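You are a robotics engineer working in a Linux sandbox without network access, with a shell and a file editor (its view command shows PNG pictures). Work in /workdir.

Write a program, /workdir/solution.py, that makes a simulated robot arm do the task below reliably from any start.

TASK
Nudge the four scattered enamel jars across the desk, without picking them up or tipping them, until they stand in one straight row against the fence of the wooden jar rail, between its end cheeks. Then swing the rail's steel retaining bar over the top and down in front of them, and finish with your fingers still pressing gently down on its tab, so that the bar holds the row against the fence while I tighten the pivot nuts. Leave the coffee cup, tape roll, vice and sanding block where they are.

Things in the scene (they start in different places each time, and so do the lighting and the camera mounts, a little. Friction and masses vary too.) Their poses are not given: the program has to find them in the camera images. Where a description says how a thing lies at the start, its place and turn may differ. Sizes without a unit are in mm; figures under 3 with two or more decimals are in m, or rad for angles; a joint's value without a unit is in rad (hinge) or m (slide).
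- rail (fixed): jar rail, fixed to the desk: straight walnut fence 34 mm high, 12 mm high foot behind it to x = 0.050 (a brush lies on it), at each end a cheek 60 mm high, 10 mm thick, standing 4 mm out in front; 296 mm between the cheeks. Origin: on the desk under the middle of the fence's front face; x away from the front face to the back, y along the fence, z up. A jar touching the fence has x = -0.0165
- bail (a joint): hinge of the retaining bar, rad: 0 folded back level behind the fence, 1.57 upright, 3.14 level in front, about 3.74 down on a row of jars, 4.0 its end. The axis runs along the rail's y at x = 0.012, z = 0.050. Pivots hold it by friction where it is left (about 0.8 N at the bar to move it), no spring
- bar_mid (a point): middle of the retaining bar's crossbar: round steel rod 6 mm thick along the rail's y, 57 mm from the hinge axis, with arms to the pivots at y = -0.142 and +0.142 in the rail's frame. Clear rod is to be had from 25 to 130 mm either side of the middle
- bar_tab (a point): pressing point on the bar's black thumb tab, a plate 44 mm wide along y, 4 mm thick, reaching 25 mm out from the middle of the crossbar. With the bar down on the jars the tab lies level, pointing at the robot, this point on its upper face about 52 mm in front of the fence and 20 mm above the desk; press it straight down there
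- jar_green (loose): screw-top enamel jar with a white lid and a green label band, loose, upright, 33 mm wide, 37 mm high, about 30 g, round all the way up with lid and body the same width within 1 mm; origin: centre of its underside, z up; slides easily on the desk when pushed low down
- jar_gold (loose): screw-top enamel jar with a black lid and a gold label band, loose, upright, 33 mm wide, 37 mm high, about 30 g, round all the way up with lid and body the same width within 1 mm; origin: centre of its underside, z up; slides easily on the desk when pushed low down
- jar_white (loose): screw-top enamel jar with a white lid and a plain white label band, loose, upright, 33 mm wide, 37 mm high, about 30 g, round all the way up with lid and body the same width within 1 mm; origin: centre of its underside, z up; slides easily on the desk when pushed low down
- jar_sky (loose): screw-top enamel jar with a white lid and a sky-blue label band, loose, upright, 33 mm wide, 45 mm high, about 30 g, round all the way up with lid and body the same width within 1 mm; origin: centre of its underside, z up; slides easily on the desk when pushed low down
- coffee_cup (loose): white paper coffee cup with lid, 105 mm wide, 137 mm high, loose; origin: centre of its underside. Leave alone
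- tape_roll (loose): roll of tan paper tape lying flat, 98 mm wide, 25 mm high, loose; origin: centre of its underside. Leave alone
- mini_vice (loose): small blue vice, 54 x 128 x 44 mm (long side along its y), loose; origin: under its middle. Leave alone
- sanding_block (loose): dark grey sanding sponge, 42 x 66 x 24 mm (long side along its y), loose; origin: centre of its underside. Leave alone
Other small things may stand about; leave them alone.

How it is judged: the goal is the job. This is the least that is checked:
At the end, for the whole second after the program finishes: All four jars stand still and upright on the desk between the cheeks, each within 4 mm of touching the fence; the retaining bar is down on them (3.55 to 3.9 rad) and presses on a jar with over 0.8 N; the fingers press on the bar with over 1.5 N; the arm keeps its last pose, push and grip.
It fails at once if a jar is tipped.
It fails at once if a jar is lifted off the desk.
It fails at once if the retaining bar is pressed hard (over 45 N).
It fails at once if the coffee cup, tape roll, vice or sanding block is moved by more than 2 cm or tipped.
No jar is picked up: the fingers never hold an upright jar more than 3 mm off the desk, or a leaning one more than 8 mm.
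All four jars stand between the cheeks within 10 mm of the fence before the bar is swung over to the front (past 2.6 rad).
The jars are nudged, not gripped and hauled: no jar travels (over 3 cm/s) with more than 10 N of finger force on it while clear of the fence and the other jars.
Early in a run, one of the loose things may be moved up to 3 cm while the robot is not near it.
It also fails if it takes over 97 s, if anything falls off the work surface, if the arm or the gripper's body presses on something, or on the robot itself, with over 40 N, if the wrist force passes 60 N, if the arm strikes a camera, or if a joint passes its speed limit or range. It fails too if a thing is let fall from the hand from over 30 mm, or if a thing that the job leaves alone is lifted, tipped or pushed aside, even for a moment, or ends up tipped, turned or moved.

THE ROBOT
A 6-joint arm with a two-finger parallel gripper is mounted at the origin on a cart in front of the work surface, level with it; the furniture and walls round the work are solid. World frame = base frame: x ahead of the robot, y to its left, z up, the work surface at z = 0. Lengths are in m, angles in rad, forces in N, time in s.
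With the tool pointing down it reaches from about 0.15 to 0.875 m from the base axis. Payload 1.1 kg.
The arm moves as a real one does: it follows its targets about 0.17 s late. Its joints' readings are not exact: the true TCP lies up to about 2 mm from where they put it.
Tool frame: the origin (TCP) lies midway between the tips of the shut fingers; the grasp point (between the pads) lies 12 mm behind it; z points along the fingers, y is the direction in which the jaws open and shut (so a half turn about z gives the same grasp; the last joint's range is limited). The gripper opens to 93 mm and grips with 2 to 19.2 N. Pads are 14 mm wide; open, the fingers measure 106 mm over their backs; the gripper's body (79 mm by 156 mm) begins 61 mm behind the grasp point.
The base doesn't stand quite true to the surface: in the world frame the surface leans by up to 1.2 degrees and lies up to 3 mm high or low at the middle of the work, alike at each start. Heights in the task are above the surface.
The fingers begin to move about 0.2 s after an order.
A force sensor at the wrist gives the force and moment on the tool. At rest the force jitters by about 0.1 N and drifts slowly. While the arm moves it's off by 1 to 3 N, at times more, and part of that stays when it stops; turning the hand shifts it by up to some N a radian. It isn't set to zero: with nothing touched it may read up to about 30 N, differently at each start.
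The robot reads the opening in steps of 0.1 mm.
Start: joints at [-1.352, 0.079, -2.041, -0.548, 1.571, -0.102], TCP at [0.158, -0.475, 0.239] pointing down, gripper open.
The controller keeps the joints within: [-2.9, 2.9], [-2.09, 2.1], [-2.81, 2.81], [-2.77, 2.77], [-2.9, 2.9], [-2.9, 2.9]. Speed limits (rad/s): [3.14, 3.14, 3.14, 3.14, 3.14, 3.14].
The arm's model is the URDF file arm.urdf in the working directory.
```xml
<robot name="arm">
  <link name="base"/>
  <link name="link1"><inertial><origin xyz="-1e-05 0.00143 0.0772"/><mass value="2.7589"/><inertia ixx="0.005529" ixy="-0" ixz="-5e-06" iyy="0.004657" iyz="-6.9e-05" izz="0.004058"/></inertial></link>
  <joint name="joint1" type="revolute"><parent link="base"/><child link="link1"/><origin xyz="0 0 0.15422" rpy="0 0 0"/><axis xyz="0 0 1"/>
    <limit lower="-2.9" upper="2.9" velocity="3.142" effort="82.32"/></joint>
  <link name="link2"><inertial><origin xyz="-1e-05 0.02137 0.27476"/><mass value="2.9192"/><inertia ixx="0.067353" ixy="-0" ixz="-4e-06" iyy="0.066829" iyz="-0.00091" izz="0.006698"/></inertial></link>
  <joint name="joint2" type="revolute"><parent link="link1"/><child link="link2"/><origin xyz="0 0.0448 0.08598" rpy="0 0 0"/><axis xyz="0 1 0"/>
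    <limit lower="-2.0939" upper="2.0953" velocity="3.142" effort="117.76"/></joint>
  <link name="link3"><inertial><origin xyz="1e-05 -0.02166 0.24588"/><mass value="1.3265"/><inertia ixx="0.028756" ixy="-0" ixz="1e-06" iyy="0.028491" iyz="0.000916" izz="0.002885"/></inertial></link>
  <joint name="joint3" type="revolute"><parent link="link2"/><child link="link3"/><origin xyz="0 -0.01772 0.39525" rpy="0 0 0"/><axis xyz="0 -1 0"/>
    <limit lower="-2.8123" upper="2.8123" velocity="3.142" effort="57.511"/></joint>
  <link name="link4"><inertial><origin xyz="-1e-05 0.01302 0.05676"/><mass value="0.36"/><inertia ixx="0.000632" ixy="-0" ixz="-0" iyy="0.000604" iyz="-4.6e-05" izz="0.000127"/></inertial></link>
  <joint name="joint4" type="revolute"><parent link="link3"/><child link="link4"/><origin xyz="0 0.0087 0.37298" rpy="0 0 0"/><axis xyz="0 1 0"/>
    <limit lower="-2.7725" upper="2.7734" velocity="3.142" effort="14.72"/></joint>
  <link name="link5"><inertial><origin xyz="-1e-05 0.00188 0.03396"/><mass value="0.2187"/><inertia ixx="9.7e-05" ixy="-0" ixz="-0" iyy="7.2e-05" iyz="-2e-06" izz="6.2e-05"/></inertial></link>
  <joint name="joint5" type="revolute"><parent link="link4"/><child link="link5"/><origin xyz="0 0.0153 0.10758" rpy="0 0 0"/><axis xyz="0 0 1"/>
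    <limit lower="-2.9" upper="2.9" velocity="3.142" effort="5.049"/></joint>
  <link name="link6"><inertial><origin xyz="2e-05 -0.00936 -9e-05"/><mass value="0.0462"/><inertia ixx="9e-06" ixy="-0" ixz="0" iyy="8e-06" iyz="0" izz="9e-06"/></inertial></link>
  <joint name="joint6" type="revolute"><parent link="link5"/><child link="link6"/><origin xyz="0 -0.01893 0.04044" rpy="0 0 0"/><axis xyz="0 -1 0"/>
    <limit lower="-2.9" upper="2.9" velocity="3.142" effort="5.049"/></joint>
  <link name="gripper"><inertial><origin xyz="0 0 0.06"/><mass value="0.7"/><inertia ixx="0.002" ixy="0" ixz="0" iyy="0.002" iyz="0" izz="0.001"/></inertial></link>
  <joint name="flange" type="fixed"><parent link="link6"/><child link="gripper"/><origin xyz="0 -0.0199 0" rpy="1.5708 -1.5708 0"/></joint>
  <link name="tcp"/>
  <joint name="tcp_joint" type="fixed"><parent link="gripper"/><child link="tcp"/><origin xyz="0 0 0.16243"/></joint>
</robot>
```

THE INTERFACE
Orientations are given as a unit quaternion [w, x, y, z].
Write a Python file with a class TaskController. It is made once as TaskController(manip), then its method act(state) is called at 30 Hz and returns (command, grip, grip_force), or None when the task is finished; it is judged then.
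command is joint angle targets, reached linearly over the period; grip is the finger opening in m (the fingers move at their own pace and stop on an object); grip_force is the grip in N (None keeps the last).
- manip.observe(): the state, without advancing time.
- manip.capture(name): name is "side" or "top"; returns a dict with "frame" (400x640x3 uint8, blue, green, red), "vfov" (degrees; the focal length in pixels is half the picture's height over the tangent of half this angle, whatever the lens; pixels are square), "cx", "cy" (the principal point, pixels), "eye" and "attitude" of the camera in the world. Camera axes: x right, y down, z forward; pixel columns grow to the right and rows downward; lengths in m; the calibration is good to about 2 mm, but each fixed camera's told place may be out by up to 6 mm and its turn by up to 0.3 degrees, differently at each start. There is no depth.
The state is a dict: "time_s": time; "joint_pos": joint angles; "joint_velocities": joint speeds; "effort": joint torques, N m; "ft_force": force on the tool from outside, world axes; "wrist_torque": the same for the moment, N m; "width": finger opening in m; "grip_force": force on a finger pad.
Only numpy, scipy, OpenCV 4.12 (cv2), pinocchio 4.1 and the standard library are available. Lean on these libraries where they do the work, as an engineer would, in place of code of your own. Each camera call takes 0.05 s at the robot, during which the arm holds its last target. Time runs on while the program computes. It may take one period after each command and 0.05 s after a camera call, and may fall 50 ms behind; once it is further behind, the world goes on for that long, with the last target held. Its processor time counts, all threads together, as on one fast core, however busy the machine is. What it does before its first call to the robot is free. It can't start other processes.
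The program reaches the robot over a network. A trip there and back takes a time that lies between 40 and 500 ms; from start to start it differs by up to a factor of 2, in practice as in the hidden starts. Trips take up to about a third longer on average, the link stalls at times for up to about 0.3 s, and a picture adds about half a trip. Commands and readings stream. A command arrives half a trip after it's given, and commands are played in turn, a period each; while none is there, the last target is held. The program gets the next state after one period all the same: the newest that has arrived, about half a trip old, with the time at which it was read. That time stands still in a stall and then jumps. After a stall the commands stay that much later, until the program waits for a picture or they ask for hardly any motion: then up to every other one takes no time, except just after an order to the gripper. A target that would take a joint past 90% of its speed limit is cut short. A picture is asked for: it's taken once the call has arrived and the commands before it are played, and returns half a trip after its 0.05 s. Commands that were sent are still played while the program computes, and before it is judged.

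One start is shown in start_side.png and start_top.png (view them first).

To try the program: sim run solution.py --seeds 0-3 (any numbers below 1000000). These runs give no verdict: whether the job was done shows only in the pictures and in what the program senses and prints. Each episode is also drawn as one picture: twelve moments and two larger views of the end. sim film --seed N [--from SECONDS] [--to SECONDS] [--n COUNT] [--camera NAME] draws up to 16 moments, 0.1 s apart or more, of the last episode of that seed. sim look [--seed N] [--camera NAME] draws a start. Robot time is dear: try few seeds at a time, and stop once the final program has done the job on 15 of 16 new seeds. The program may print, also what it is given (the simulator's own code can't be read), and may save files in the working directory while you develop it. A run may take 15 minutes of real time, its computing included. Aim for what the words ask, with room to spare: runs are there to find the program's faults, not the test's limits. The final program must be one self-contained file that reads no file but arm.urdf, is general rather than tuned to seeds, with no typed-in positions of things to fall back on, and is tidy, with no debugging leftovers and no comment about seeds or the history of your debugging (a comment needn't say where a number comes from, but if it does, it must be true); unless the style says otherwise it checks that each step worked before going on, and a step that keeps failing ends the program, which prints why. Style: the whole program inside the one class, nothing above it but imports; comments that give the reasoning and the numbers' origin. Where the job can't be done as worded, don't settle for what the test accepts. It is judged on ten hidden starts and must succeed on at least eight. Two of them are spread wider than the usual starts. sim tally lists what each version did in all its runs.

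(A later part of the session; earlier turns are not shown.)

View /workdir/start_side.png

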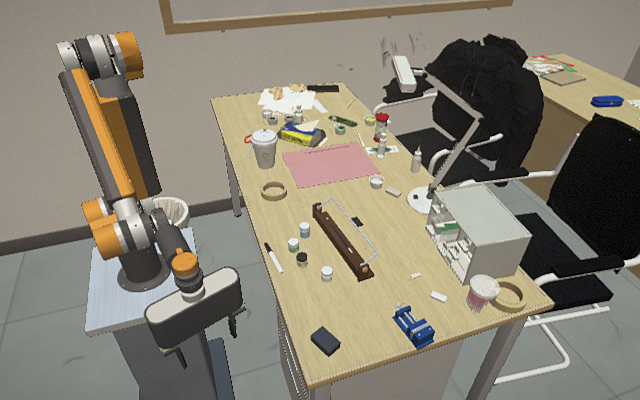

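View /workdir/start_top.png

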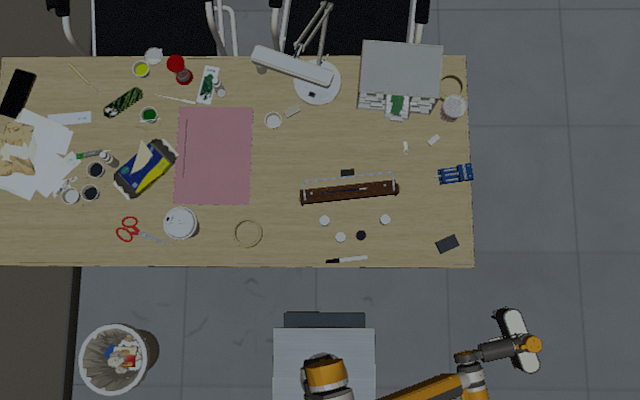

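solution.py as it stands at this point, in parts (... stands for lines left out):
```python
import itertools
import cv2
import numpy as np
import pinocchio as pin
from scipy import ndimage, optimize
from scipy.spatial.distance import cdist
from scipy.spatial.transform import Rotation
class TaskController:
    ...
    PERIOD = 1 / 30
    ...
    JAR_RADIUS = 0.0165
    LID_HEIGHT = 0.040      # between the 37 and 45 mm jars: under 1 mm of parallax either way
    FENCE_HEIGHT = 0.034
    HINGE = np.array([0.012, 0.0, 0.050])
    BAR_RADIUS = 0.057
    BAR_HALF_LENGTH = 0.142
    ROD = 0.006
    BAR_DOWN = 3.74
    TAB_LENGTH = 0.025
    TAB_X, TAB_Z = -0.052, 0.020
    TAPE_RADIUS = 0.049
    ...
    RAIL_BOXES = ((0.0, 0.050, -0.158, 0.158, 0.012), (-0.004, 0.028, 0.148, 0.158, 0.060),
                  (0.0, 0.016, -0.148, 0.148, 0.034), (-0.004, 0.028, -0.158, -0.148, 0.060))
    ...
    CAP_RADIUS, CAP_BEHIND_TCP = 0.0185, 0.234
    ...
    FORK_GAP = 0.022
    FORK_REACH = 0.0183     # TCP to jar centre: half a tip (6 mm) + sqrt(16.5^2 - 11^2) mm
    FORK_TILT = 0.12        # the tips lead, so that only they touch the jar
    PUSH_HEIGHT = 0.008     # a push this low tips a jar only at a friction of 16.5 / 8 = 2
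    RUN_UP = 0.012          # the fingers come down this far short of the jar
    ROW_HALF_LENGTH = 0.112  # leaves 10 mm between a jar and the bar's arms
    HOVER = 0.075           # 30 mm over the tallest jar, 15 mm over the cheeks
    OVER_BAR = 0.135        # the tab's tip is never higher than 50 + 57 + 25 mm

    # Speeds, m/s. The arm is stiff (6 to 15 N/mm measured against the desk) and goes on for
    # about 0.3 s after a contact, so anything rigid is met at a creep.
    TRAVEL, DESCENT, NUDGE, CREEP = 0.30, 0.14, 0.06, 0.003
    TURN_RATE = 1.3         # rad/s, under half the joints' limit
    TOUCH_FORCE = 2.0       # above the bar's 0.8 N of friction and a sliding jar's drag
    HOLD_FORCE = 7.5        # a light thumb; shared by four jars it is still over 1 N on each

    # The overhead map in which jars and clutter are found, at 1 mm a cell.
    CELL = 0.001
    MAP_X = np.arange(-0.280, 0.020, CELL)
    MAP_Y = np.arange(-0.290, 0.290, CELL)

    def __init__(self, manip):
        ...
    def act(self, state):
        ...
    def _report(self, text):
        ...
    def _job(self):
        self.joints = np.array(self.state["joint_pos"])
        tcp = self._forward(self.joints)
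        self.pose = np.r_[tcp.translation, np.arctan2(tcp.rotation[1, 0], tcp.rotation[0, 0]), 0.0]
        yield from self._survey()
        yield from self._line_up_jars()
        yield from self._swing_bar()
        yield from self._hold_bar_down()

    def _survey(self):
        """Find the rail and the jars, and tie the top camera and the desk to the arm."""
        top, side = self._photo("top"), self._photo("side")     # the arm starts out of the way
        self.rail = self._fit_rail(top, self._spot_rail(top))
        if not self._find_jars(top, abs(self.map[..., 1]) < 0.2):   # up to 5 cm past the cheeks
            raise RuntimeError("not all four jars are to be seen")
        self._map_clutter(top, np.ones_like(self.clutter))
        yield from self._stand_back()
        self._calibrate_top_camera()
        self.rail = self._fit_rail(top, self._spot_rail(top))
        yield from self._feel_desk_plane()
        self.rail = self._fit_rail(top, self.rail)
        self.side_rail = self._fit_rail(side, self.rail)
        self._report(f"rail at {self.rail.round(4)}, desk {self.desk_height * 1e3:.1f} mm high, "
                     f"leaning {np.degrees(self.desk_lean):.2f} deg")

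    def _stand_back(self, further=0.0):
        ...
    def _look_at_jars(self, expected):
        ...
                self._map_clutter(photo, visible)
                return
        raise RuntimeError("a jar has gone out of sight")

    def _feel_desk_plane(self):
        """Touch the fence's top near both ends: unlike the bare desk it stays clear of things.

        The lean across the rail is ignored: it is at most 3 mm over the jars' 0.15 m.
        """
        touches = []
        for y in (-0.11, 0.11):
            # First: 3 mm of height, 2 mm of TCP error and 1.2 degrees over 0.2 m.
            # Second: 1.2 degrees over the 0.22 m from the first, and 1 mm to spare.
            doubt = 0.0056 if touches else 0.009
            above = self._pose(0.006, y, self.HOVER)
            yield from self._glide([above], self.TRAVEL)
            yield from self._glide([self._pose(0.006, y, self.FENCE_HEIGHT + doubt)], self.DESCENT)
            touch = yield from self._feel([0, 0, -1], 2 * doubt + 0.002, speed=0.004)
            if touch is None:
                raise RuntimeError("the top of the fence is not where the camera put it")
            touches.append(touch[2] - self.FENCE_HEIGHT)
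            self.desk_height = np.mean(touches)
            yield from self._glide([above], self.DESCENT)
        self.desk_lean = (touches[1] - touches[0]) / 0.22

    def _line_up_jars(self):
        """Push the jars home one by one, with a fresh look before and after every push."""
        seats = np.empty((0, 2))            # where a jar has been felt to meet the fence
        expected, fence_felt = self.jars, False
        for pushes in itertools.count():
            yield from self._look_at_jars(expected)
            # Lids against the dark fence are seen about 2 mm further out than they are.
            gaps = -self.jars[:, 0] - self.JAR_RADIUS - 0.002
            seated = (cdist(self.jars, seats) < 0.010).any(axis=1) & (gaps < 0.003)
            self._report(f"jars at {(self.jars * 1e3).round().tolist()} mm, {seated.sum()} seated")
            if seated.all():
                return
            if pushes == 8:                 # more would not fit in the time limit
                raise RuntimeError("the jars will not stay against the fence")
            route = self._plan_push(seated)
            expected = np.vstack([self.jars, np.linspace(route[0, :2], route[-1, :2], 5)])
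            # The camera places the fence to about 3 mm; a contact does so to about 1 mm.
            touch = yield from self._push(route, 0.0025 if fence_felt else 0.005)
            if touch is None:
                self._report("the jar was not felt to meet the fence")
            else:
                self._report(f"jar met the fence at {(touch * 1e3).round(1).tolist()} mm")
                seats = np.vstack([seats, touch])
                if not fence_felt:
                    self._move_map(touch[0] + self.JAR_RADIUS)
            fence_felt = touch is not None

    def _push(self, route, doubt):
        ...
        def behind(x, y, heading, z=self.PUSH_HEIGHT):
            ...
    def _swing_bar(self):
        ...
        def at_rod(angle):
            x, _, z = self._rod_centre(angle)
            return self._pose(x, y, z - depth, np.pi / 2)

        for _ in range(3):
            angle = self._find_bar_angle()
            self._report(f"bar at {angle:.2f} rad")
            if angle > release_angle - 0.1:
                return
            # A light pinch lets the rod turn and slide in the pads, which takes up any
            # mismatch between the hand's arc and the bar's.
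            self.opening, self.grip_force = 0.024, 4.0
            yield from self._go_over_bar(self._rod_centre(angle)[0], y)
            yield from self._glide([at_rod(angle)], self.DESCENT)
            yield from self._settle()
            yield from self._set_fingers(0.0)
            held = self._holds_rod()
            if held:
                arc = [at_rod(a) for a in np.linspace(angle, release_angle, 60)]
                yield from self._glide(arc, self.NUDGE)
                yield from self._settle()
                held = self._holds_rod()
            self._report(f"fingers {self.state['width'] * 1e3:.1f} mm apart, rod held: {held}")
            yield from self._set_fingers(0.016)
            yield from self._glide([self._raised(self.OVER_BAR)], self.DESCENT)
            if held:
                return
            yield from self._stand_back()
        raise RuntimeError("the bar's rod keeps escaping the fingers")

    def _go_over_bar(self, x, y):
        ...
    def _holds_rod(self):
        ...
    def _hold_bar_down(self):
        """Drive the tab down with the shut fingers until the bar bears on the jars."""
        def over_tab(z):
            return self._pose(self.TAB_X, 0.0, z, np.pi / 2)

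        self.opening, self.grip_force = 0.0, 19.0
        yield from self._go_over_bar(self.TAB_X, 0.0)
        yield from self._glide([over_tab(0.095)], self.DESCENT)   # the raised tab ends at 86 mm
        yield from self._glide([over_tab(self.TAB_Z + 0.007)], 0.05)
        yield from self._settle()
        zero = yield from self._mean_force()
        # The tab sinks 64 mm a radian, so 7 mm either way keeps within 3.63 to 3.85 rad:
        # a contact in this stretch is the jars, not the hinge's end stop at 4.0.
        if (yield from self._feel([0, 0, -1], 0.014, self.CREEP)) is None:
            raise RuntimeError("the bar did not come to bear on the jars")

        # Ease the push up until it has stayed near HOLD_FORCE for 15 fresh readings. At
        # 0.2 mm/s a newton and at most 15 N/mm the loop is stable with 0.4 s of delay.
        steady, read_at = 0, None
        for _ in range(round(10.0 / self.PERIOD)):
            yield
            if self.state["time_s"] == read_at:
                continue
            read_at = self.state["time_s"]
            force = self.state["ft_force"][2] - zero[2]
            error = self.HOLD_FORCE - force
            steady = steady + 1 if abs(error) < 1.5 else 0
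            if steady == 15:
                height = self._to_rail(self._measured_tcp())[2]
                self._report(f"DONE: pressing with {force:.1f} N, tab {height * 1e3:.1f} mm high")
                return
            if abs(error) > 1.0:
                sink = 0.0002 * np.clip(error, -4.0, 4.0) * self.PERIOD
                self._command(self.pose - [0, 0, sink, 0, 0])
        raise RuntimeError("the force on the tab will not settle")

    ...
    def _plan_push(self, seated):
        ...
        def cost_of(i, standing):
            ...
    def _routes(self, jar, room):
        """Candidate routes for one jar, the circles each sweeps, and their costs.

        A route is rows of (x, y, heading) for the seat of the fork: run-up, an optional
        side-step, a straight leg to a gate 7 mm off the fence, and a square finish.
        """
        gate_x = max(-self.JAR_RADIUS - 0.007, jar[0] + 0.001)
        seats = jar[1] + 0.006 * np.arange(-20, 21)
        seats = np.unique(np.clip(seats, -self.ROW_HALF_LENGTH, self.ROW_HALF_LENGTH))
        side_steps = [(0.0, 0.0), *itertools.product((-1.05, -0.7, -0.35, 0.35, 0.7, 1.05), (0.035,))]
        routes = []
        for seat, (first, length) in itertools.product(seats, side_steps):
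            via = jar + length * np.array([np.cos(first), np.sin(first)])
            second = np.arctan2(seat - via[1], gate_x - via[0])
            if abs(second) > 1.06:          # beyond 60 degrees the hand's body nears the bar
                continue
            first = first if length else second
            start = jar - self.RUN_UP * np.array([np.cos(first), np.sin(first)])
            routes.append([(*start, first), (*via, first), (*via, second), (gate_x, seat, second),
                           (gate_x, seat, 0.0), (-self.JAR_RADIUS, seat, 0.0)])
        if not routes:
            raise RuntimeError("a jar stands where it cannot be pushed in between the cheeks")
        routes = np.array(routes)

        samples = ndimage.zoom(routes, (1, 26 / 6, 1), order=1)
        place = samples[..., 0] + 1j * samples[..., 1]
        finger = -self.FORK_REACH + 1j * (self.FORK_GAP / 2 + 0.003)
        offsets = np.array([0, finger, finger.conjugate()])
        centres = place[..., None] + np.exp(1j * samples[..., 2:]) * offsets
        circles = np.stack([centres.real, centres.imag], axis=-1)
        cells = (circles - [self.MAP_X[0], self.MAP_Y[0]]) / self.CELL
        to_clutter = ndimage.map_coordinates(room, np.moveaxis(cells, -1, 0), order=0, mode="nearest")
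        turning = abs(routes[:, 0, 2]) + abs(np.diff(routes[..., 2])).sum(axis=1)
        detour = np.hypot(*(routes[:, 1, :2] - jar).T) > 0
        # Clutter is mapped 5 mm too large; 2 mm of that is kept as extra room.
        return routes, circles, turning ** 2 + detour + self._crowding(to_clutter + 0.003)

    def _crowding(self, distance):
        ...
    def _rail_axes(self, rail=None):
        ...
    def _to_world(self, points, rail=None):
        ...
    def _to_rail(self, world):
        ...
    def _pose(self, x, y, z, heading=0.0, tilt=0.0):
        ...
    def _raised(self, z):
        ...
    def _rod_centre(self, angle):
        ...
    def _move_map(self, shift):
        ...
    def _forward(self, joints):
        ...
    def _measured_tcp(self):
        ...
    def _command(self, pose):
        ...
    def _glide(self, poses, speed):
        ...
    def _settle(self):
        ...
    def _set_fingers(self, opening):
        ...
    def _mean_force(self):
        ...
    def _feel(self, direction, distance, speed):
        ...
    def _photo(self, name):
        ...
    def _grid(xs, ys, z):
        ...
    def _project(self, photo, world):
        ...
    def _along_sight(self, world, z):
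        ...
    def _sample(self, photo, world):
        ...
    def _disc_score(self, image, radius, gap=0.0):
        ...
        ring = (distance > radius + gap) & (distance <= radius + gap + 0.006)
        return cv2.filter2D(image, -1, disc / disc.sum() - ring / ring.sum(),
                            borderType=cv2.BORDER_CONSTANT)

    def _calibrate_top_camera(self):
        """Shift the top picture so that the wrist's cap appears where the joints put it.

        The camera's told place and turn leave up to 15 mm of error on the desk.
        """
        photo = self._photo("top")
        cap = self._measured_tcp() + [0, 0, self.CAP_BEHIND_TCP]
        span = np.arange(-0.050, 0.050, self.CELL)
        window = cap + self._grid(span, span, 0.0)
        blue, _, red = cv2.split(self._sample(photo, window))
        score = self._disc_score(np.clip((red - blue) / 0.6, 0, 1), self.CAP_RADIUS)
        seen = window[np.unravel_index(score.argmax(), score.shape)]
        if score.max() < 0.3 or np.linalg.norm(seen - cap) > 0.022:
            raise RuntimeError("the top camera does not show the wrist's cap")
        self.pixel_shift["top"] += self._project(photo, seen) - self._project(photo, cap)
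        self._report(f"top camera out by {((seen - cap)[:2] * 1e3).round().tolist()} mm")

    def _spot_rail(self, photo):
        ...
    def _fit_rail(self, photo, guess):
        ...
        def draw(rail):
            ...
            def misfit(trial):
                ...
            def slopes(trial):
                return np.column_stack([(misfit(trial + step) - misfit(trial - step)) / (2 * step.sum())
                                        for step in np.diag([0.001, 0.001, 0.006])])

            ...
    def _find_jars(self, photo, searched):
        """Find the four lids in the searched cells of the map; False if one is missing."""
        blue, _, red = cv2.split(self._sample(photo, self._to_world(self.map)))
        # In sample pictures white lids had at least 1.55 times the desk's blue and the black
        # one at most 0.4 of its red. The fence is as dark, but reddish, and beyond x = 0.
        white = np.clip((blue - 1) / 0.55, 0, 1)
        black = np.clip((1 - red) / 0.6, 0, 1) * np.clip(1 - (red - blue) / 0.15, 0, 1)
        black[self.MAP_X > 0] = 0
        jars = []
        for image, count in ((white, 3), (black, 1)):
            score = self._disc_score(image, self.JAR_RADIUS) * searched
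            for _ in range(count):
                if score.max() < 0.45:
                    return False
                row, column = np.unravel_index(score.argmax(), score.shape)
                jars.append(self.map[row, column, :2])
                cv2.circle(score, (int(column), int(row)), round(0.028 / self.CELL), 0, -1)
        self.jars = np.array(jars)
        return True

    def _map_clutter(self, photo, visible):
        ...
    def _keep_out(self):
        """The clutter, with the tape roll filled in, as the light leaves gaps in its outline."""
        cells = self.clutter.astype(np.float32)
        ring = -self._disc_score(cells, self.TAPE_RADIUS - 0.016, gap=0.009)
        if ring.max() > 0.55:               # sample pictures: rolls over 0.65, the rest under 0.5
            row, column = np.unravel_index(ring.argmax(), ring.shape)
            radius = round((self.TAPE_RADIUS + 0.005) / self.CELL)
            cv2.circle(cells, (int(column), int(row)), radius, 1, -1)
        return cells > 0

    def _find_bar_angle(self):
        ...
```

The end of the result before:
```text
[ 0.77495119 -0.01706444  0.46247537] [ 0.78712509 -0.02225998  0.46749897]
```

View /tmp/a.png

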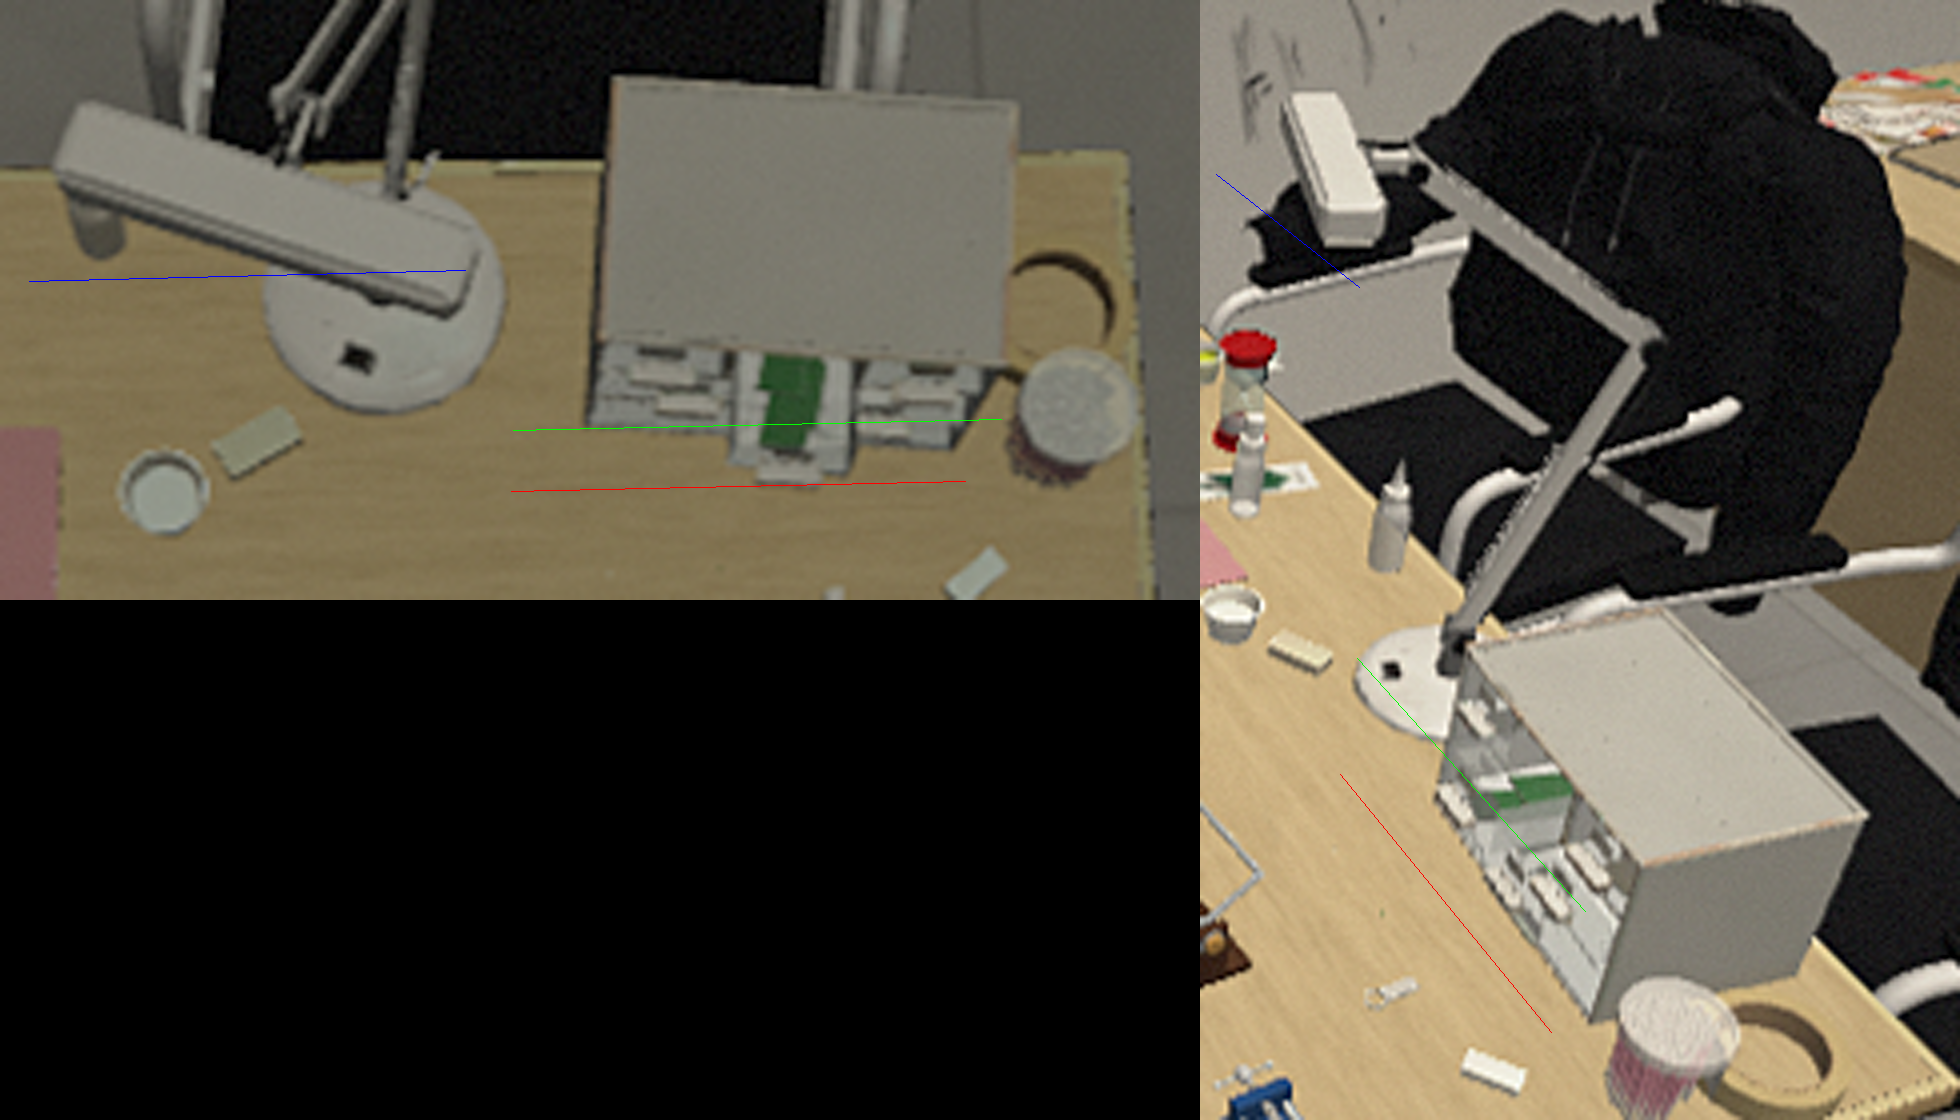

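```bash
cd /workdir; python3 - <<'E'
s=open('solution.py').read()
def rep(a,b):
    global s
    assert s.count(a)==1,(s.count(a),a); s=s.replace(a,b)
rep("""        yield from self._swing_bar()
        yield from self._hold_bar_down()
""","""        for _ in range(2):
            yield from self._swing_bar()
            if (yield from self._hold_bar_down()):
                return
            yield from self._glide([self._raised(self.OVER_BAR)], self.DESCENT)
            yield from self._stand_back()
        raise RuntimeError("the bar will not come to bear on the jars")
""")
rep("""        yield from self._stand_back()
        self._calibrate_top_camera()
        self.rail = self._fit_rail(top, self._spot_rail(top))
        yield from self._feel_desk_plane()
""","""        for _ in range(2):
            yield from self._stand_back()
            if self._calibrate_top_camera():
                self.rail = self._fit_rail(top, self._spot_rail(top))
                if (yield from self._feel_desk_plane()):
                    break
        else:
            raise RuntimeError("the top camera and the arm cannot be made to agree on the rail")
""")
rep("""        The lean across the rail is ignored: it is at most 3 mm over the jars' 0.15 m.
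        \"\"\"
        touches = []
""","""        The lean across the rail is ignored: it is at most 3 mm over the jars' 0.15 m.
        Returns whether the fence was felt.
        \"\"\"
        touches, self.desk_height = [], 0.0
""")
rep("""            if touch is None:
                raise RuntimeError("the top of the fence is not where the camera put it")
            touches.append(touch[2] - self.FENCE_HEIGHT)
            self.desk_height = np.mean(touches)
            yield from self._glide([above], self.DESCENT)
        self.desk_lean = (touches[1] - touches[0]) / 0.22
""","""            yield from self._glide([above], self.DESCENT)
            if touch is None:
                self._report("the top of the fence was not felt")
                return False
            touches.append(touch[2] - self.FENCE_HEIGHT)
            self.desk_height = np.mean(touches)
        self.desk_lean = (touches[1] - touches[0]) / 0.22
        return True
""")
rep("""        The camera's told place and turn leave up to 15 mm of error on the desk.
""","""        The camera's told place and turn leave up to 15 mm of error on the desk.
        Returns whether the cap was found.
""")
rep("""            raise RuntimeError("the top camera does not show the wrist's cap")
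""","""            self._report("the top camera does not show the wrist's cap")
            return False
""")
rep("""tolist()} mm")

    def _spot_rail""","""tolist()} mm")
        return True

    def _spot_rail""")
rep('''until the bar bears on the jars."""''','''until the bar bears on the jars.

        Returns whether it does, with a steady push.
        """''')
rep("""            raise RuntimeError("the bar did not come to bear on the jars")
""","""            self._report("the bar was not felt to meet the jars")
            return False
""")
rep("""mm high")
                return
""","""mm high")
                return True
""")
rep("""        raise RuntimeError("the force on the tab will not settle")
""","""        self._report("the push on the tab did not settle")
        return False
""")
rep("""        if ring.max() > 0.55:               # sample pictures: rolls over 0.65, the rest under 0.5
""","""        # In sample pictures a whole roll scored over 0.65, and other things under 0.5.
        if ring.max() > 0.55:
""")
rep("# a light thumb; shared by four jars it is still over 1 N on each","# a light thumb; by the bar's levers, over 1 N on each of four jars")
rep("""        side_steps = [(0.0, 0.0), *itertools.product((-1.05, -0.7, -0.35, 0.35, 0.7, 1.05), (0.035,))]
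""","""        side_steps = [(0.0, 0.0)] + [(0.35 * k, 0.035) for k in (-3, -2, -1, 1, 2, 3)]  # rad, m
""")
rep("""        samples = ndimage.zoom(routes""","""        # The jar and the two finger tips, as circles at 26 points along each route.
        samples = ndimage.zoom(routes""")
rep("""        to_clutter = ndimage.map_coordinates(room, np.moveaxis(cells, -1, 0), order=0, mode="nearest")
""","""        to_clutter = ndimage.map_coordinates(room, np.moveaxis(cells, -1, 0), order=0,
                                             mode="nearest")
""")
rep("""                return np.column_stack([(misfit(trial + step) - misfit(trial - step)) / (2 * step.sum())
                                        for step in np.diag([0.001, 0.001, 0.006])])
""","""                # Steps of 1 mm: smaller ones would be lost in the drawing's grain.
                steps = np.diag([0.001, 0.001, 0.006])
                changes = [misfit(trial + step) - misfit(trial - step) for step in steps]
                return np.column_stack(changes) / (2 * steps.diagonal())
""")
open('solution.py','w').write(s)
E
cat solution.py; awk 'length>100{print FILENAME": "FNR" "length}' solution.py
```

```text
import itertools

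import cv2
import numpy as np
import pinocchio as pin
from scipy import ndimage, optimize
from scipy.spatial.distance import cdist
from scipy.spatial.transform import Rotation


class TaskController:
    """Nudges four jars against the rail's fence, swings the bar over and holds it down.

    The job is one generator, _job, in which every yield is one control period. A step
    that keeps failing raises RuntimeError, which ends the program with its reason.

    Lengths are in m. Places are in the rail's frame unless called "world". A pose is
    the TCP's world x, y, z, then the hand's heading and its tilt from the vertical.
    """

    PERIOD = 1 / 30

    # Sizes from the task's description.
    JAR_RADIUS = 0.0165
    LID_HEIGHT = 0.040      # between the 37 and 45 mm jars: under 1 mm of parallax either way
    FENCE_HEIGHT = 0.034
    HINGE = np.array([0.012, 0.0, 0.050])
    BAR_RADIUS = 0.057
    BAR_HALF_LENGTH = 0.142
    ROD = 0.006
    BAR_DOWN = 3.74
    TAB_LENGTH = 0.025
    TAB_X, TAB_Z = -0.052, 0.020
    TAPE_RADIUS = 0.049
    # The rail as boxes (x0, x1, y0, y1, top), in drawing order for a camera on its right:
    # foot, left cheek, fence, right cheek. The fence's thickness and the cheeks' depth
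    # are read off camera pictures, the rest is from the description.
    RAIL_BOXES = ((0.0, 0.050, -0.158, 0.158, 0.012), (-0.004, 0.028, 0.148, 0.158, 0.060),
                  (0.0, 0.016, -0.148, 0.148, 0.034), (-0.004, 0.028, -0.158, -0.148, 0.060))
    # The wrist's round orange cap, on the tool axis; measured in a close side picture.
    CAP_RADIUS, CAP_BEHIND_TCP = 0.0185, 0.234

    # Jars are nudged with the fingers held 22 mm apart. The 33 mm jar cannot get between
    # them: it rides on their two front edges, which centre it and steer it.
    FORK_GAP = 0.022
    FORK_REACH = 0.0183     # TCP to jar centre: half a tip (6 mm) + sqrt(16.5^2 - 11^2) mm
    FORK_TILT = 0.12        # the tips lead, so that only they touch the jar
    PUSH_HEIGHT = 0.008     # a push this low tips a jar only at a friction of 16.5 / 8 = 2
    RUN_UP = 0.012          # the fingers come down this far short of the jar
    ROW_HALF_LENGTH = 0.112  # leaves 10 mm between a jar and the bar's arms
    HOVER = 0.075           # 30 mm over the tallest jar, 15 mm over the cheeks
    OVER_BAR = 0.135        # the tab's tip is never higher than 50 + 57 + 25 mm

    # Speeds, m/s. The arm is stiff (6 to 15 N/mm measured against the desk) and goes on for
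    # about 0.3 s after a contact, so anything rigid is met at a creep.
    TRAVEL, DESCENT, NUDGE, CREEP = 0.30, 0.14, 0.06, 0.003
    TURN_RATE = 1.3         # rad/s, under half the joints' limit
    TOUCH_FORCE = 2.0       # above the bar's 0.8 N of friction and a sliding jar's drag
    HOLD_FORCE = 7.5        # a light thumb; by the bar's levers, over 1 N on each of four jars

    # The overhead map in which jars and clutter are found, at 1 mm a cell.
    CELL = 0.001
    MAP_X = np.arange(-0.280, 0.020, CELL)
    MAP_Y = np.arange(-0.290, 0.290, CELL)

    def __init__(self, manip):
        self.manip = manip
        self.model = pin.buildModelFromUrdf("arm.urdf")
        self.data = self.model.createData()
        self.tcp_frame = self.model.getFrameId("tcp")
        self.state = self.joints = self.pose = None
        self.opening, self.grip_force = self.FORK_GAP, 19.0
        self.rail = None                    # world x, y and yaw
        self.side_rail = None               # the same, as the uncorrected side camera has it
        self.desk_height = self.desk_lean = 0.0
        self.pixel_shift = {"top": np.zeros(2), "side": np.zeros(2)}
        self.top_photo = self.jars = None
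        self.map = self._grid(self.MAP_X, self.MAP_Y, self.LID_HEIGHT)
        self.clutter = np.zeros(self.map.shape[:2], bool)
        self.script = self._job()

    def act(self, state):
        self.state = state
        try:
            next(self.script)
        except StopIteration:
            return None
        except RuntimeError as reason:
            self._report(f"STOPPED: {reason}")
            return None
        return self.joints, self.opening, self.grip_force

    def _report(self, text):
        print(f"{self.state['time_s']:5.1f} s  {text}")

    # ------------------------------------------------------------------ the job

    def _job(self):
        self.joints = np.array(self.state["joint_pos"])
        tcp = self._forward(self.joints)
        self.pose = np.r_[tcp.translation, np.arctan2(tcp.rotation[1, 0], tcp.rotation[0, 0]), 0.0]
        yield from self._survey()
        yield from self._line_up_jars()
        for _ in range(2):
            yield from self._swing_bar()
            if (yield from self._hold_bar_down()):
                return
            yield from self._glide([self._raised(self.OVER_BAR)], self.DESCENT)
            yield from self._stand_back()
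        raise RuntimeError("the bar will not come to bear on the jars")

    def _survey(self):
        """Find the rail and the jars, and tie the top camera and the desk to the arm."""
        top, side = self._photo("top"), self._photo("side")     # the arm starts out of the way
        self.rail = self._fit_rail(top, self._spot_rail(top))
        if not self._find_jars(top, abs(self.map[..., 1]) < 0.2):   # up to 5 cm past the cheeks
            raise RuntimeError("not all four jars are to be seen")
        self._map_clutter(top, np.ones_like(self.clutter))
        for _ in range(2):
            yield from self._stand_back()
            if self._calibrate_top_camera():
                self.rail = self._fit_rail(top, self._spot_rail(top))
                if (yield from self._feel_desk_plane()):
                    break
        else:
            raise RuntimeError("the top camera and the arm cannot be made to agree on the rail")
        self.rail = self._fit_rail(top, self.rail)
        self.side_rail = self._fit_rail(side, self.rail)
        self._report(f"rail at {self.rail.round(4)}, desk {self.desk_height * 1e3:.1f} mm high, "
                     f"leaning {np.degrees(self.desk_lean):.2f} deg")

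    def _stand_back(self, further=0.0):
        """Park the hand on the robot's side of the jars, out of the top camera's way."""
        # The wrist is to appear 85 mm behind the hindmost jar's centre: that jar's radius,
        # the 30 mm it may have been moved, the hand's half thickness and 10 mm to spare.
        y = np.clip(self._to_rail(self.pose[:3])[1], -0.05, 0.05)
        spot = self._to_world([self.jars[:, 0].min() - 0.085 - further, y, self.LID_HEIGHT])
        height = self.HOVER + 0.015
        wrist = self._along_sight(spot, height + self.CAP_BEHIND_TCP)
        pose = np.r_[wrist[:2], height, self.rail[2], 0.0]
        # Close to the base the hand has to rise, or the elbow would fold to its limit.
        pose[2] += 1.5 * max(0.35 - np.hypot(*pose[:2]), 0.0)
        yield from self._glide([pose], self.TRAVEL)
        yield from self._settle()

    def _look_at_jars(self, expected):
        """Find the jars afresh, and note any change in the clutter.

        Only the 45 mm round the expected places is searched, which keeps out look-alikes
        such as the sanding block.
        """
        near = cdist(self.map[..., :2].reshape(-1, 2), expected).min(axis=1) < 0.045
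        for further in (0.0, 0.02, 0.04):
            yield from self._stand_back(further)
            photo = self._photo("top")
            wrist = self.pose[:3] + [0, 0, self.CAP_BEHIND_TCP]
            x, y, _ = self._to_rail(self._along_sight(wrist, 0.0))
            # As the camera sees it, the hand reaches about 30 mm ahead of the wrist and 95 mm
            # to each side; the margins are for its outline and for the slanting arm.
            visible = (self.map[..., 0] > x + 0.042) | (abs(self.map[..., 1] - y) > 0.14)
            if self._find_jars(photo, visible & near.reshape(visible.shape)):
                self._map_clutter(photo, visible)
                return
        raise RuntimeError("a jar has gone out of sight")

    def _feel_desk_plane(self):
        """Touch the fence's top near both ends: unlike the bare desk it stays clear of things.

        The lean across the rail is ignored: it is at most 3 mm over the jars' 0.15 m.
        Returns whether the fence was felt.
        """
        touches, self.desk_height = [], 0.0
        for y in (-0.11, 0.11):
            # First: 3 mm of height, 2 mm of TCP error and 1.2 degrees over 0.2 m.
            # Second: 1.2 degrees over the 0.22 m from the first, and 1 mm to spare.
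            doubt = 0.0056 if touches else 0.009
            above = self._pose(0.006, y, self.HOVER)
            yield from self._glide([above], self.TRAVEL)
            yield from self._glide([self._pose(0.006, y, self.FENCE_HEIGHT + doubt)], self.DESCENT)
            touch = yield from self._feel([0, 0, -1], 2 * doubt + 0.002, speed=0.004)
            yield from self._glide([above], self.DESCENT)
            if touch is None:
                self._report("the top of the fence was not felt")
                return False
            touches.append(touch[2] - self.FENCE_HEIGHT)
            self.desk_height = np.mean(touches)
        self.desk_lean = (touches[1] - touches[0]) / 0.22
        return True

    def _line_up_jars(self):
        """Push the jars home one by one, with a fresh look before and after every push."""
        seats = np.empty((0, 2))            # where a jar has been felt to meet the fence
        expected, fence_felt = self.jars, False
        for pushes in itertools.count():
            yield from self._look_at_jars(expected)
            # Lids against the dark fence are seen about 2 mm further out than they are.
            gaps = -self.jars[:, 0] - self.JAR_RADIUS - 0.002
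            seated = (cdist(self.jars, seats) < 0.010).any(axis=1) & (gaps < 0.003)
            self._report(f"jars at {(self.jars * 1e3).round().tolist()} mm, {seated.sum()} seated")
            if seated.all():
                return
            if pushes == 8:                 # more would not fit in the time limit
                raise RuntimeError("the jars will not stay against the fence")
            route = self._plan_push(seated)
            expected = np.vstack([self.jars, np.linspace(route[0, :2], route[-1, :2], 5)])
            # The camera places the fence to about 3 mm; a contact does so to about 1 mm.
            touch = yield from self._push(route, 0.0025 if fence_felt else 0.005)
            if touch is None:
                self._report("the jar was not felt to meet the fence")
            else:
                self._report(f"jar met the fence at {(touch * 1e3).round(1).tolist()} mm")
                seats = np.vstack([seats, touch])
                if not fence_felt:
                    self._move_map(touch[0] + self.JAR_RADIUS)
            fence_felt = touch is not None

    def _push(self, route, doubt):
        """Steer a jar along the route, then creep until it meets the fence.

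        Returns the place of the jar's centre at that contact, or None without one.
        """
        def behind(x, y, heading, z=self.PUSH_HEIGHT):
            return self._pose(x - self.FORK_REACH * np.cos(heading),
                              y - self.FORK_REACH * np.sin(heading), z, heading, self.FORK_TILT)

        seat_y = route[-1, 1]
        path = [behind(min(x, -self.JAR_RADIUS - doubt), y, heading) for x, y, heading in route]
        yield from self._glide([behind(*route[0], self.HOVER)], self.TRAVEL)
        yield from self._glide(path[:1], self.DESCENT)
        yield from self._glide(path[1:], self.NUDGE)
        touch = yield from self._feel(self._rail_axes()[:, 0], 2 * doubt + 0.002, self.CREEP)
        # Back off level before rising, so that the pads cannot drag the jar upwards.
        yield from self._glide([behind(-self.JAR_RADIUS - 0.010, seat_y, 0.0)], self.NUDGE)
        yield from self._glide([behind(-self.JAR_RADIUS - 0.012, seat_y, 0.0, self.HOVER)],
                               self.TRAVEL)
        return None if touch is None else self._to_rail(touch)[:2] + [self.FORK_REACH, 0.0]

    def _swing_bar(self):
        """Pinch the rod beside the tab and lead it round the hinge to just short of level."""
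        # At 2.85 rad the finger tips, 12 mm below the rod, are still 9 mm over the tallest
        # jar, and the tab has turned far enough to be driven the rest of the way from above.
        release_angle, depth, y = 2.85, 0.012, 0.060

        def at_rod(angle):
            x, _, z = self._rod_centre(angle)
            return self._pose(x, y, z - depth, np.pi / 2)

        for _ in range(3):
            angle = self._find_bar_angle()
            self._report(f"bar at {angle:.2f} rad")
            if angle > release_angle - 0.1:
                return
            # A light pinch lets the rod turn and slide in the pads, which takes up any
            # mismatch between the hand's arc and the bar's.
            self.opening, self.grip_force = 0.024, 4.0
            yield from self._go_over_bar(self._rod_centre(angle)[0], y)
            yield from self._glide([at_rod(angle)], self.DESCENT)
            yield from self._settle()
            yield from self._set_fingers(0.0)
            held = self._holds_rod()
            if held:
                arc = [at_rod(a) for a in np.linspace(angle, release_angle, 60)]
                yield from self._glide(arc, self.NUDGE)
                yield from self._settle()
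                held = self._holds_rod()
            self._report(f"fingers {self.state['width'] * 1e3:.1f} mm apart, rod held: {held}")
            yield from self._set_fingers(0.016)
            yield from self._glide([self._raised(self.OVER_BAR)], self.DESCENT)
            if held:
                return
            yield from self._stand_back()
        raise RuntimeError("the bar's rod keeps escaping the fingers")

    def _go_over_bar(self, x, y):
        """Cross above the bar's whole sweep, turning the jaws to shut across the rod."""
        yield from self._glide([self._raised(self.OVER_BAR),
                                self._pose(x, y, self.OVER_BAR, np.pi / 2)], self.TRAVEL)

    def _holds_rod(self):
        return abs(self.state["width"] - self.ROD) < 0.003

    def _hold_bar_down(self):
        """Drive the tab down with the shut fingers until the bar bears on the jars.

        Returns whether it does, with a steady push.
        """
        def over_tab(z):
            return self._pose(self.TAB_X, 0.0, z, np.pi / 2)

        self.opening, self.grip_force = 0.0, 19.0
        yield from self._go_over_bar(self.TAB_X, 0.0)
        yield from self._glide([over_tab(0.095)], self.DESCENT)   # the raised tab ends at 86 mm
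        yield from self._glide([over_tab(self.TAB_Z + 0.007)], 0.05)
        yield from self._settle()
        zero = yield from self._mean_force()
        # The tab sinks 64 mm a radian, so 7 mm either way keeps within 3.63 to 3.85 rad:
< truncated lines 297-453 >
... joints = joints + np.linalg.solve(jacobian, error)
        if abs(error).max() > 1e-4 or (abs(joints) > self.model.upperPositionLimit - 0.03).any():
            raise RuntimeError(f"the arm cannot reach {pose.round(3)}")
        self.joints, self.pose = joints, pose

    def _glide(self, poses, speed):
        """Move through the poses in straight lines, easing in and out over 0.27 s."""
        knots = np.array([self.pose, *poses])
        legs = np.diff(knots, axis=0)
        durations = np.maximum(np.linalg.norm(legs[:, :3], axis=1) / speed,
                               abs(legs[:, 3:]).max(axis=1) / self.TURN_RATE)
        times = np.r_[0.0, np.cumsum(durations + 1e-6)] / self.PERIOD
        ticks = np.arange(-3, np.ceil(times[-1]) + 5)
        path = np.column_stack([np.interp(ticks, times, column) for column in knots.T])
        kernel = np.array([1, 2, 3, 4, 5, 4, 3, 2, 1]) / 25
        for pose in ndimage.convolve1d(path, kernel, axis=0, mode="nearest"):
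            self._command(pose)
            yield

    def _settle(self):
        """Wait until the arm has caught up with its target, or has stopped on a light contact."""
        track = {}
        for _ in range(round(3.0 / self.PERIOD)):
            track[self.state["time_s"]] = self._measured_tcp()  # a stalled link adds nothing
            last = np.array(list(track.values())[-6:])
            error = np.linalg.norm(last[-1] - self.pose[:3])
            stopped = len(last) == 6 and np.ptp(last, axis=0).max() < 0.0001
            if error < (0.006 if stopped else 0.0006):
                return
            yield
        raise RuntimeError("something holds the arm off its target")

    def _set_fingers(self, opening):
        """Order an opening and wait until the fingers have moved and stopped again."""
        self.opening = opening
        before, widths = self.state["width"], {}
        for _ in range(round(2.0 / self.PERIOD)):
            yield
            widths[self.state["time_s"]] = self.state["width"]
            last = list(widths.values())[-4:]
            if len(last) == 4 and np.ptp(last) < 0.0003 and abs(last[-1] - before) > 0.002:
                return

    def _mean_force(self):
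        forces = []
        for _ in range(4):
            yield
            forces.append(self.state["ft_force"])
        return np.mean(forces, axis=0)

    def _feel(self, direction, distance, speed):
        """Creep in a world direction; return the TCP's world place at contact, or None.

        The sensor is zeroed at rest just before, because its offset wanders as the arm moves.
        """
        yield from self._settle()
        zero = yield from self._mean_force()
        start, along = self.pose, np.r_[direction, 0.0, 0.0]
        ordered = 0.0
        for _ in range(round((distance / speed + 3.0) / self.PERIOD)):
            tcp = self._measured_tcp()
            reached = (tcp - start[:3]) @ direction
            if (zero - self.state["ft_force"]) @ direction > self.TOUCH_FORCE:
                # Take back most of what was ordered while the news was on its way.
                self._command(start + along * min(ordered, reached + 0.0003))
                yield
                return tcp
            if reached > distance - 0.0003:
                break
            # Staying within 1.6 mm of the newest reading bounds the force when the link stalls.
            ordered = min(ordered + speed * self.PERIOD, reached + 0.0016, distance)
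            self._command(start + along * ordered)
            yield
        return None

    # ------------------------------------------------------------------ seeing

    def _photo(self, name):
        """A picture with its camera; its colours are ratios to the desk's, whatever the light."""
        shot = self.manip.capture(name)
        self.state = self.manip.observe()
        focal = shot["frame"].shape[0] / 2 / np.tan(np.radians(shot["vfov"]) / 2)
        lens = np.array([[focal, 0, shot["cx"]], [0, focal, shot["cy"]], [0, 0, 1]])
        axes = Rotation.from_quat(np.roll(shot["attitude"], -1)).as_matrix()
        photo = {"name": name, "eye": np.array(shot["eye"]), "matrix": lens @ axes.T,
                 "colour": shot["frame"].astype(np.float32)}
        # Most of what lies ahead of the robot within its reach is bare desk.
        ahead = self._grid(np.arange(0.35, 0.8, 0.01), np.arange(-0.35, 0.35, 0.01), 0.0)
        photo["colour"] /= np.median(self._sample(photo, ahead), axis=(0, 1))
        if name == "top":
            self.top_photo = photo
        return photo

    @staticmethod
    def _grid(xs, ys, z):
        return np.stack(np.broadcast_arrays(xs[:, None], ys[None, :], z), axis=-1)

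    def _project(self, photo, world):
        ray = (world - photo["eye"]) @ photo["matrix"].T
        return ray[..., :2] / ray[..., 2:] + self.pixel_shift[photo["name"]]

    def _along_sight(self, world, z):
        """The world point at height z that the top camera sees in line with the given one."""
        eye = self.top_photo["eye"]
        return eye + (world - eye) * (z - eye[2]) / (world[2] - eye[2])

    def _sample(self, photo, world):
        """The picture's colours at a two-dimensional array of world points."""
        pixels = self._project(photo, world).astype(np.float32)
        return cv2.remap(photo["colour"], pixels, None, cv2.INTER_LINEAR,
                         borderMode=cv2.BORDER_REPLICATE)

    def _disc_score(self, image, radius, gap=0.0):
        """At each map cell, the mean inside a disc less the mean in a 6 mm ring round it."""
        half = int((radius + gap + 0.007) / self.CELL)
        distance = np.hypot(*np.mgrid[-half:half + 1, -half:half + 1]) * self.CELL
        disc = distance <= radius
        ring = (distance > radius + gap) & (distance <= radius + gap + 0.006)
        return cv2.filter2D(image, -1, disc / disc.sum() - ring / ring.sum(),
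                            borderType=cv2.BORDER_CONSTANT)

    def _calibrate_top_camera(self):
        """Shift the top picture so that the wrist's cap appears where the joints put it.

        The camera's told place and turn leave up to 15 mm of error on the desk.
        Returns whether the cap was found.
        """
        photo = self._photo("top")
        cap = self._measured_tcp() + [0, 0, self.CAP_BEHIND_TCP]
        span = np.arange(-0.050, 0.050, self.CELL)
        window = cap + self._grid(span, span, 0.0)
        blue, _, red = cv2.split(self._sample(photo, window))
        score = self._disc_score(np.clip((red - blue) / 0.6, 0, 1), self.CAP_RADIUS)
        seen = window[np.unravel_index(score.argmax(), score.shape)]
        if score.max() < 0.3 or np.linalg.norm(seen - cap) > 0.022:
            self._report("the top camera does not show the wrist's cap")
            return False
        self.pixel_shift["top"] += self._project(photo, seen) - self._project(photo, cap)
        self._report(f"top camera out by {((seen - cap)[:2] * 1e3).round().tolist()} mm")
        return True

    def _spot_rail(self, photo):
        """A rough rail pose: the dark, reddish patch within reach that is most like it in size."""
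        cell = 0.003
        xs, ys = np.arange(0.25, 0.9, cell), np.arange(-0.6, 0.6, cell)
        colour = cv2.blur(self._sample(photo, self._grid(xs, ys, 0.02)), (3, 3))
        blue, green, red = cv2.split(colour)
        walnut = (np.maximum(blue, green) < 0.8) & (red > 1.05 * green) & (red > blue)
        walnut = cv2.morphologyEx(walnut.astype(np.uint8), cv2.MORPH_CLOSE, np.ones((3, 3)))
        walnut = cv2.morphologyEx(walnut, cv2.MORPH_OPEN, np.ones((4, 4)))
        patches = []
        for outline in cv2.findContours(walnut, cv2.RETR_EXTERNAL, cv2.CHAIN_APPROX_SIMPLE)[0]:
            (column, row), sides, degrees = cv2.minAreaRect(outline)
            misfit = abs(max(sides) * cell - 0.316) + abs(min(sides) * cell - 0.054)
            yaw = -np.radians((degrees + 90 * (sides[0] < sides[1]) + 90) % 180 - 90)
            patches.append((misfit, xs[0] + row * cell - 0.024 * np.cos(yaw),
                            ys[0] + column * cell - 0.024 * np.sin(yaw), yaw))
        if not patches or min(patches)[0] > 0.08:
            raise RuntimeError("the rail is not to be seen")
        return np.array(min(patches)[1:])

    def _fit_rail(self, photo, guess):
        """The rail pose at which a drawing of its boxes best matches the picture's darkness."""
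        boxes = np.array([list(itertools.product((x0, x1), (y0, y1), (0.0, top)))
                          for x0, x1, y0, y1, top in self.RAIL_BOXES])
        pixels = self._project(photo, self._to_world(boxes, guess)).reshape(-1, 2)
        corner = np.maximum(pixels.min(axis=0).astype(int) - 12, 0)
        right, bottom = pixels.max(axis=0).astype(int) + 12
        darkness = np.maximum(1 - photo["colour"][corner[1]:bottom, corner[0]:right, 1], 0)
        height, width = darkness.shape

        def draw(rail):
            # Drawn four times finer, with OpenCV's four bits of fraction, for smooth edges.
            canvas = np.zeros((4 * height, 4 * width), np.float32)
            for box in self._project(photo, self._to_world(boxes, rail)):
                box = (((box - corner) * 4 + 1.5) * 16).round().astype(np.int32)
                cv2.fillConvexPoly(canvas, cv2.convexHull(box), 0.8, shift=4)          # sides
                cv2.fillConvexPoly(canvas, cv2.convexHull(box[1::2].copy()), 0.6, shift=4)  # top
            return cv2.resize(canvas, (width, height), interpolation=cv2.INTER_AREA)

        rail = np.array(guess)
        for blur in (3.0, 1.5, 0.8):        # coarse to fine, in pixels
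            seen = cv2.GaussianBlur(darkness, (0, 0), blur)
            near = ndimage.binary_dilation(draw(rail) > 0, iterations=round(2 * blur))

            def misfit(trial):
                drawn = cv2.GaussianBlur(draw(trial), (0, 0), blur)[near]
                return drawn * (drawn @ seen[near]) / (drawn @ drawn) - seen[near]

            def slopes(trial):
                # Steps of 1 mm: smaller ones would be lost in the drawing's grain.
                steps = np.diag([0.001, 0.001, 0.006])
                changes = [misfit(trial + step) - misfit(trial - step) for step in steps]
                return np.column_stack(changes) / (2 * steps.diagonal())

            rail = optimize.least_squares(misfit, rail, slopes, loss="soft_l1", f_scale=0.1,
                                          x_scale=[1, 1, 6], max_nfev=8).x
        if np.linalg.norm(misfit(rail)) > 0.45 * np.linalg.norm(seen[near]):
            raise RuntimeError(f"the rail's shape does not fit the {photo['name']} picture")
        return rail

    def _find_jars(self, photo, searched):
        """Find the four lids in the searched cells of the map; False if one is missing."""
        blue, _, red = cv2.split(self._sample(photo, self._to_world(self.map)))
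        # In sample pictures white lids had at least 1.55 times the desk's blue and the black
        # one at most 0.4 of its red. The fence is as dark, but reddish, and beyond x = 0.
        white = np.clip((blue - 1) / 0.55, 0, 1)
        black = np.clip((1 - red) / 0.6, 0, 1) * np.clip(1 - (red - blue) / 0.15, 0, 1)
        black[self.MAP_X > 0] = 0
        jars = []
        for image, count in ((white, 3), (black, 1)):
            score = self._disc_score(image, self.JAR_RADIUS) * searched
            for _ in range(count):
                if score.max() < 0.45:
                    return False
                row, column = np.unravel_index(score.argmax(), score.shape)
                jars.append(self.map[row, column, :2])
                cv2.circle(score, (int(column), int(row)), round(0.028 / self.CELL), 0, -1)
        self.jars = np.array(jars)
        return True

    def _map_clutter(self, photo, visible):
        """Mark the things to be left alone. Cells that the hand hides keep their last state."""
        low = self._grid(self.MAP_X, self.MAP_Y, 0.012)     # half way up the tape and the block
        colour = cv2.blur(self._sample(photo, self._to_world(low)), (3, 3))
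        # The tape roll has the desk's colour and shows only by its outline. In sample
        # pictures wood grain gave edges of up to 0.11. An outline spreads 5 mm outwards.
        edges = cv2.morphologyEx(colour.mean(axis=2), cv2.MORPH_GRADIENT, np.ones((7, 7)))
        clutter = cv2.blur(edges, (5, 5)) > 0.13
        clutter |= (abs(colour[..., 0] - 1) > 0.35) | (abs(colour[..., 2] - 1) > 0.3)
        clutter[self.MAP_X > -0.018] = False                # the rail
        for x, y in self.jars:              # parallax smears a jar a few mm towards the fence
            clutter &= np.hypot(self.map[..., 0] - x - 0.002, self.map[..., 1] - y) > 0.033
        self.clutter[visible] = clutter[visible]

    def _keep_out(self):
        """The clutter, with the tape roll filled in, as the light leaves gaps in its outline."""
        cells = self.clutter.astype(np.float32)
        ring = -self._disc_score(cells, self.TAPE_RADIUS - 0.016, gap=0.009)
        # In sample pictures a whole roll scored over 0.65, and other things under 0.5.
        if ring.max() > 0.55:
            row, column = np.unravel_index(ring.argmax(), ring.shape)
            radius = round((self.TAPE_RADIUS + 0.005) / self.CELL)
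            cv2.circle(cells, (int(column), int(row)), radius, 1, -1)
        return cells > 0

    def _find_bar_angle(self):
        """The hinge angle that best lays the bar's rods on steel and its tab on black.

        The top camera tells how far back the rod is, the side camera how high.
        """
        angles = np.arange(-0.1, 4.0, 0.01)
        rods = np.array([self._rod_centre(angle) for angle in angles])[:, None]
        along = np.array([0.0, self.BAR_HALF_LENGTH, 0.0])
        crossbar = rods + np.linspace(-1, 1, 40)[:, None] * along
        arm = self.HINGE + np.linspace(0.4, 1, 10)[:, None] * (rods - self.HINGE)
        steel = np.concatenate([crossbar, arm + along, arm - along], axis=1)
        slope = angles - (self.BAR_DOWN - np.pi)        # the tab is level with the bar down
        outward = np.column_stack([np.cos(slope), 0 * slope, np.sin(slope)])[:, None]
        tab = np.concatenate([rods + reach * self.TAB_LENGTH * outward
                              + np.linspace(-0.13, 0.13, 7)[:, None] * along
                              for reach in (0.3, 0.55, 0.8)], axis=1)
        score = np.zeros(len(angles))
        for name, rail in (("top", self.rail), ("side", self.side_rail)):
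            photo = self._photo(name)
            blue, _, red = cv2.split(self._sample(photo, self._to_world(steel, rail)))
            blackness = 1 - self._sample(photo, self._to_world(tab, rail))[..., 2]
            score += np.clip(blue - red, 0, 0.6).mean(axis=1) + 0.3 * blackness.mean(axis=1)
        score = ndimage.gaussian_filter1d(score, 2)
        if score.max() < 0.6:
            raise RuntimeError("the bar is not to be seen")
        return angles[score.argmax()]
```

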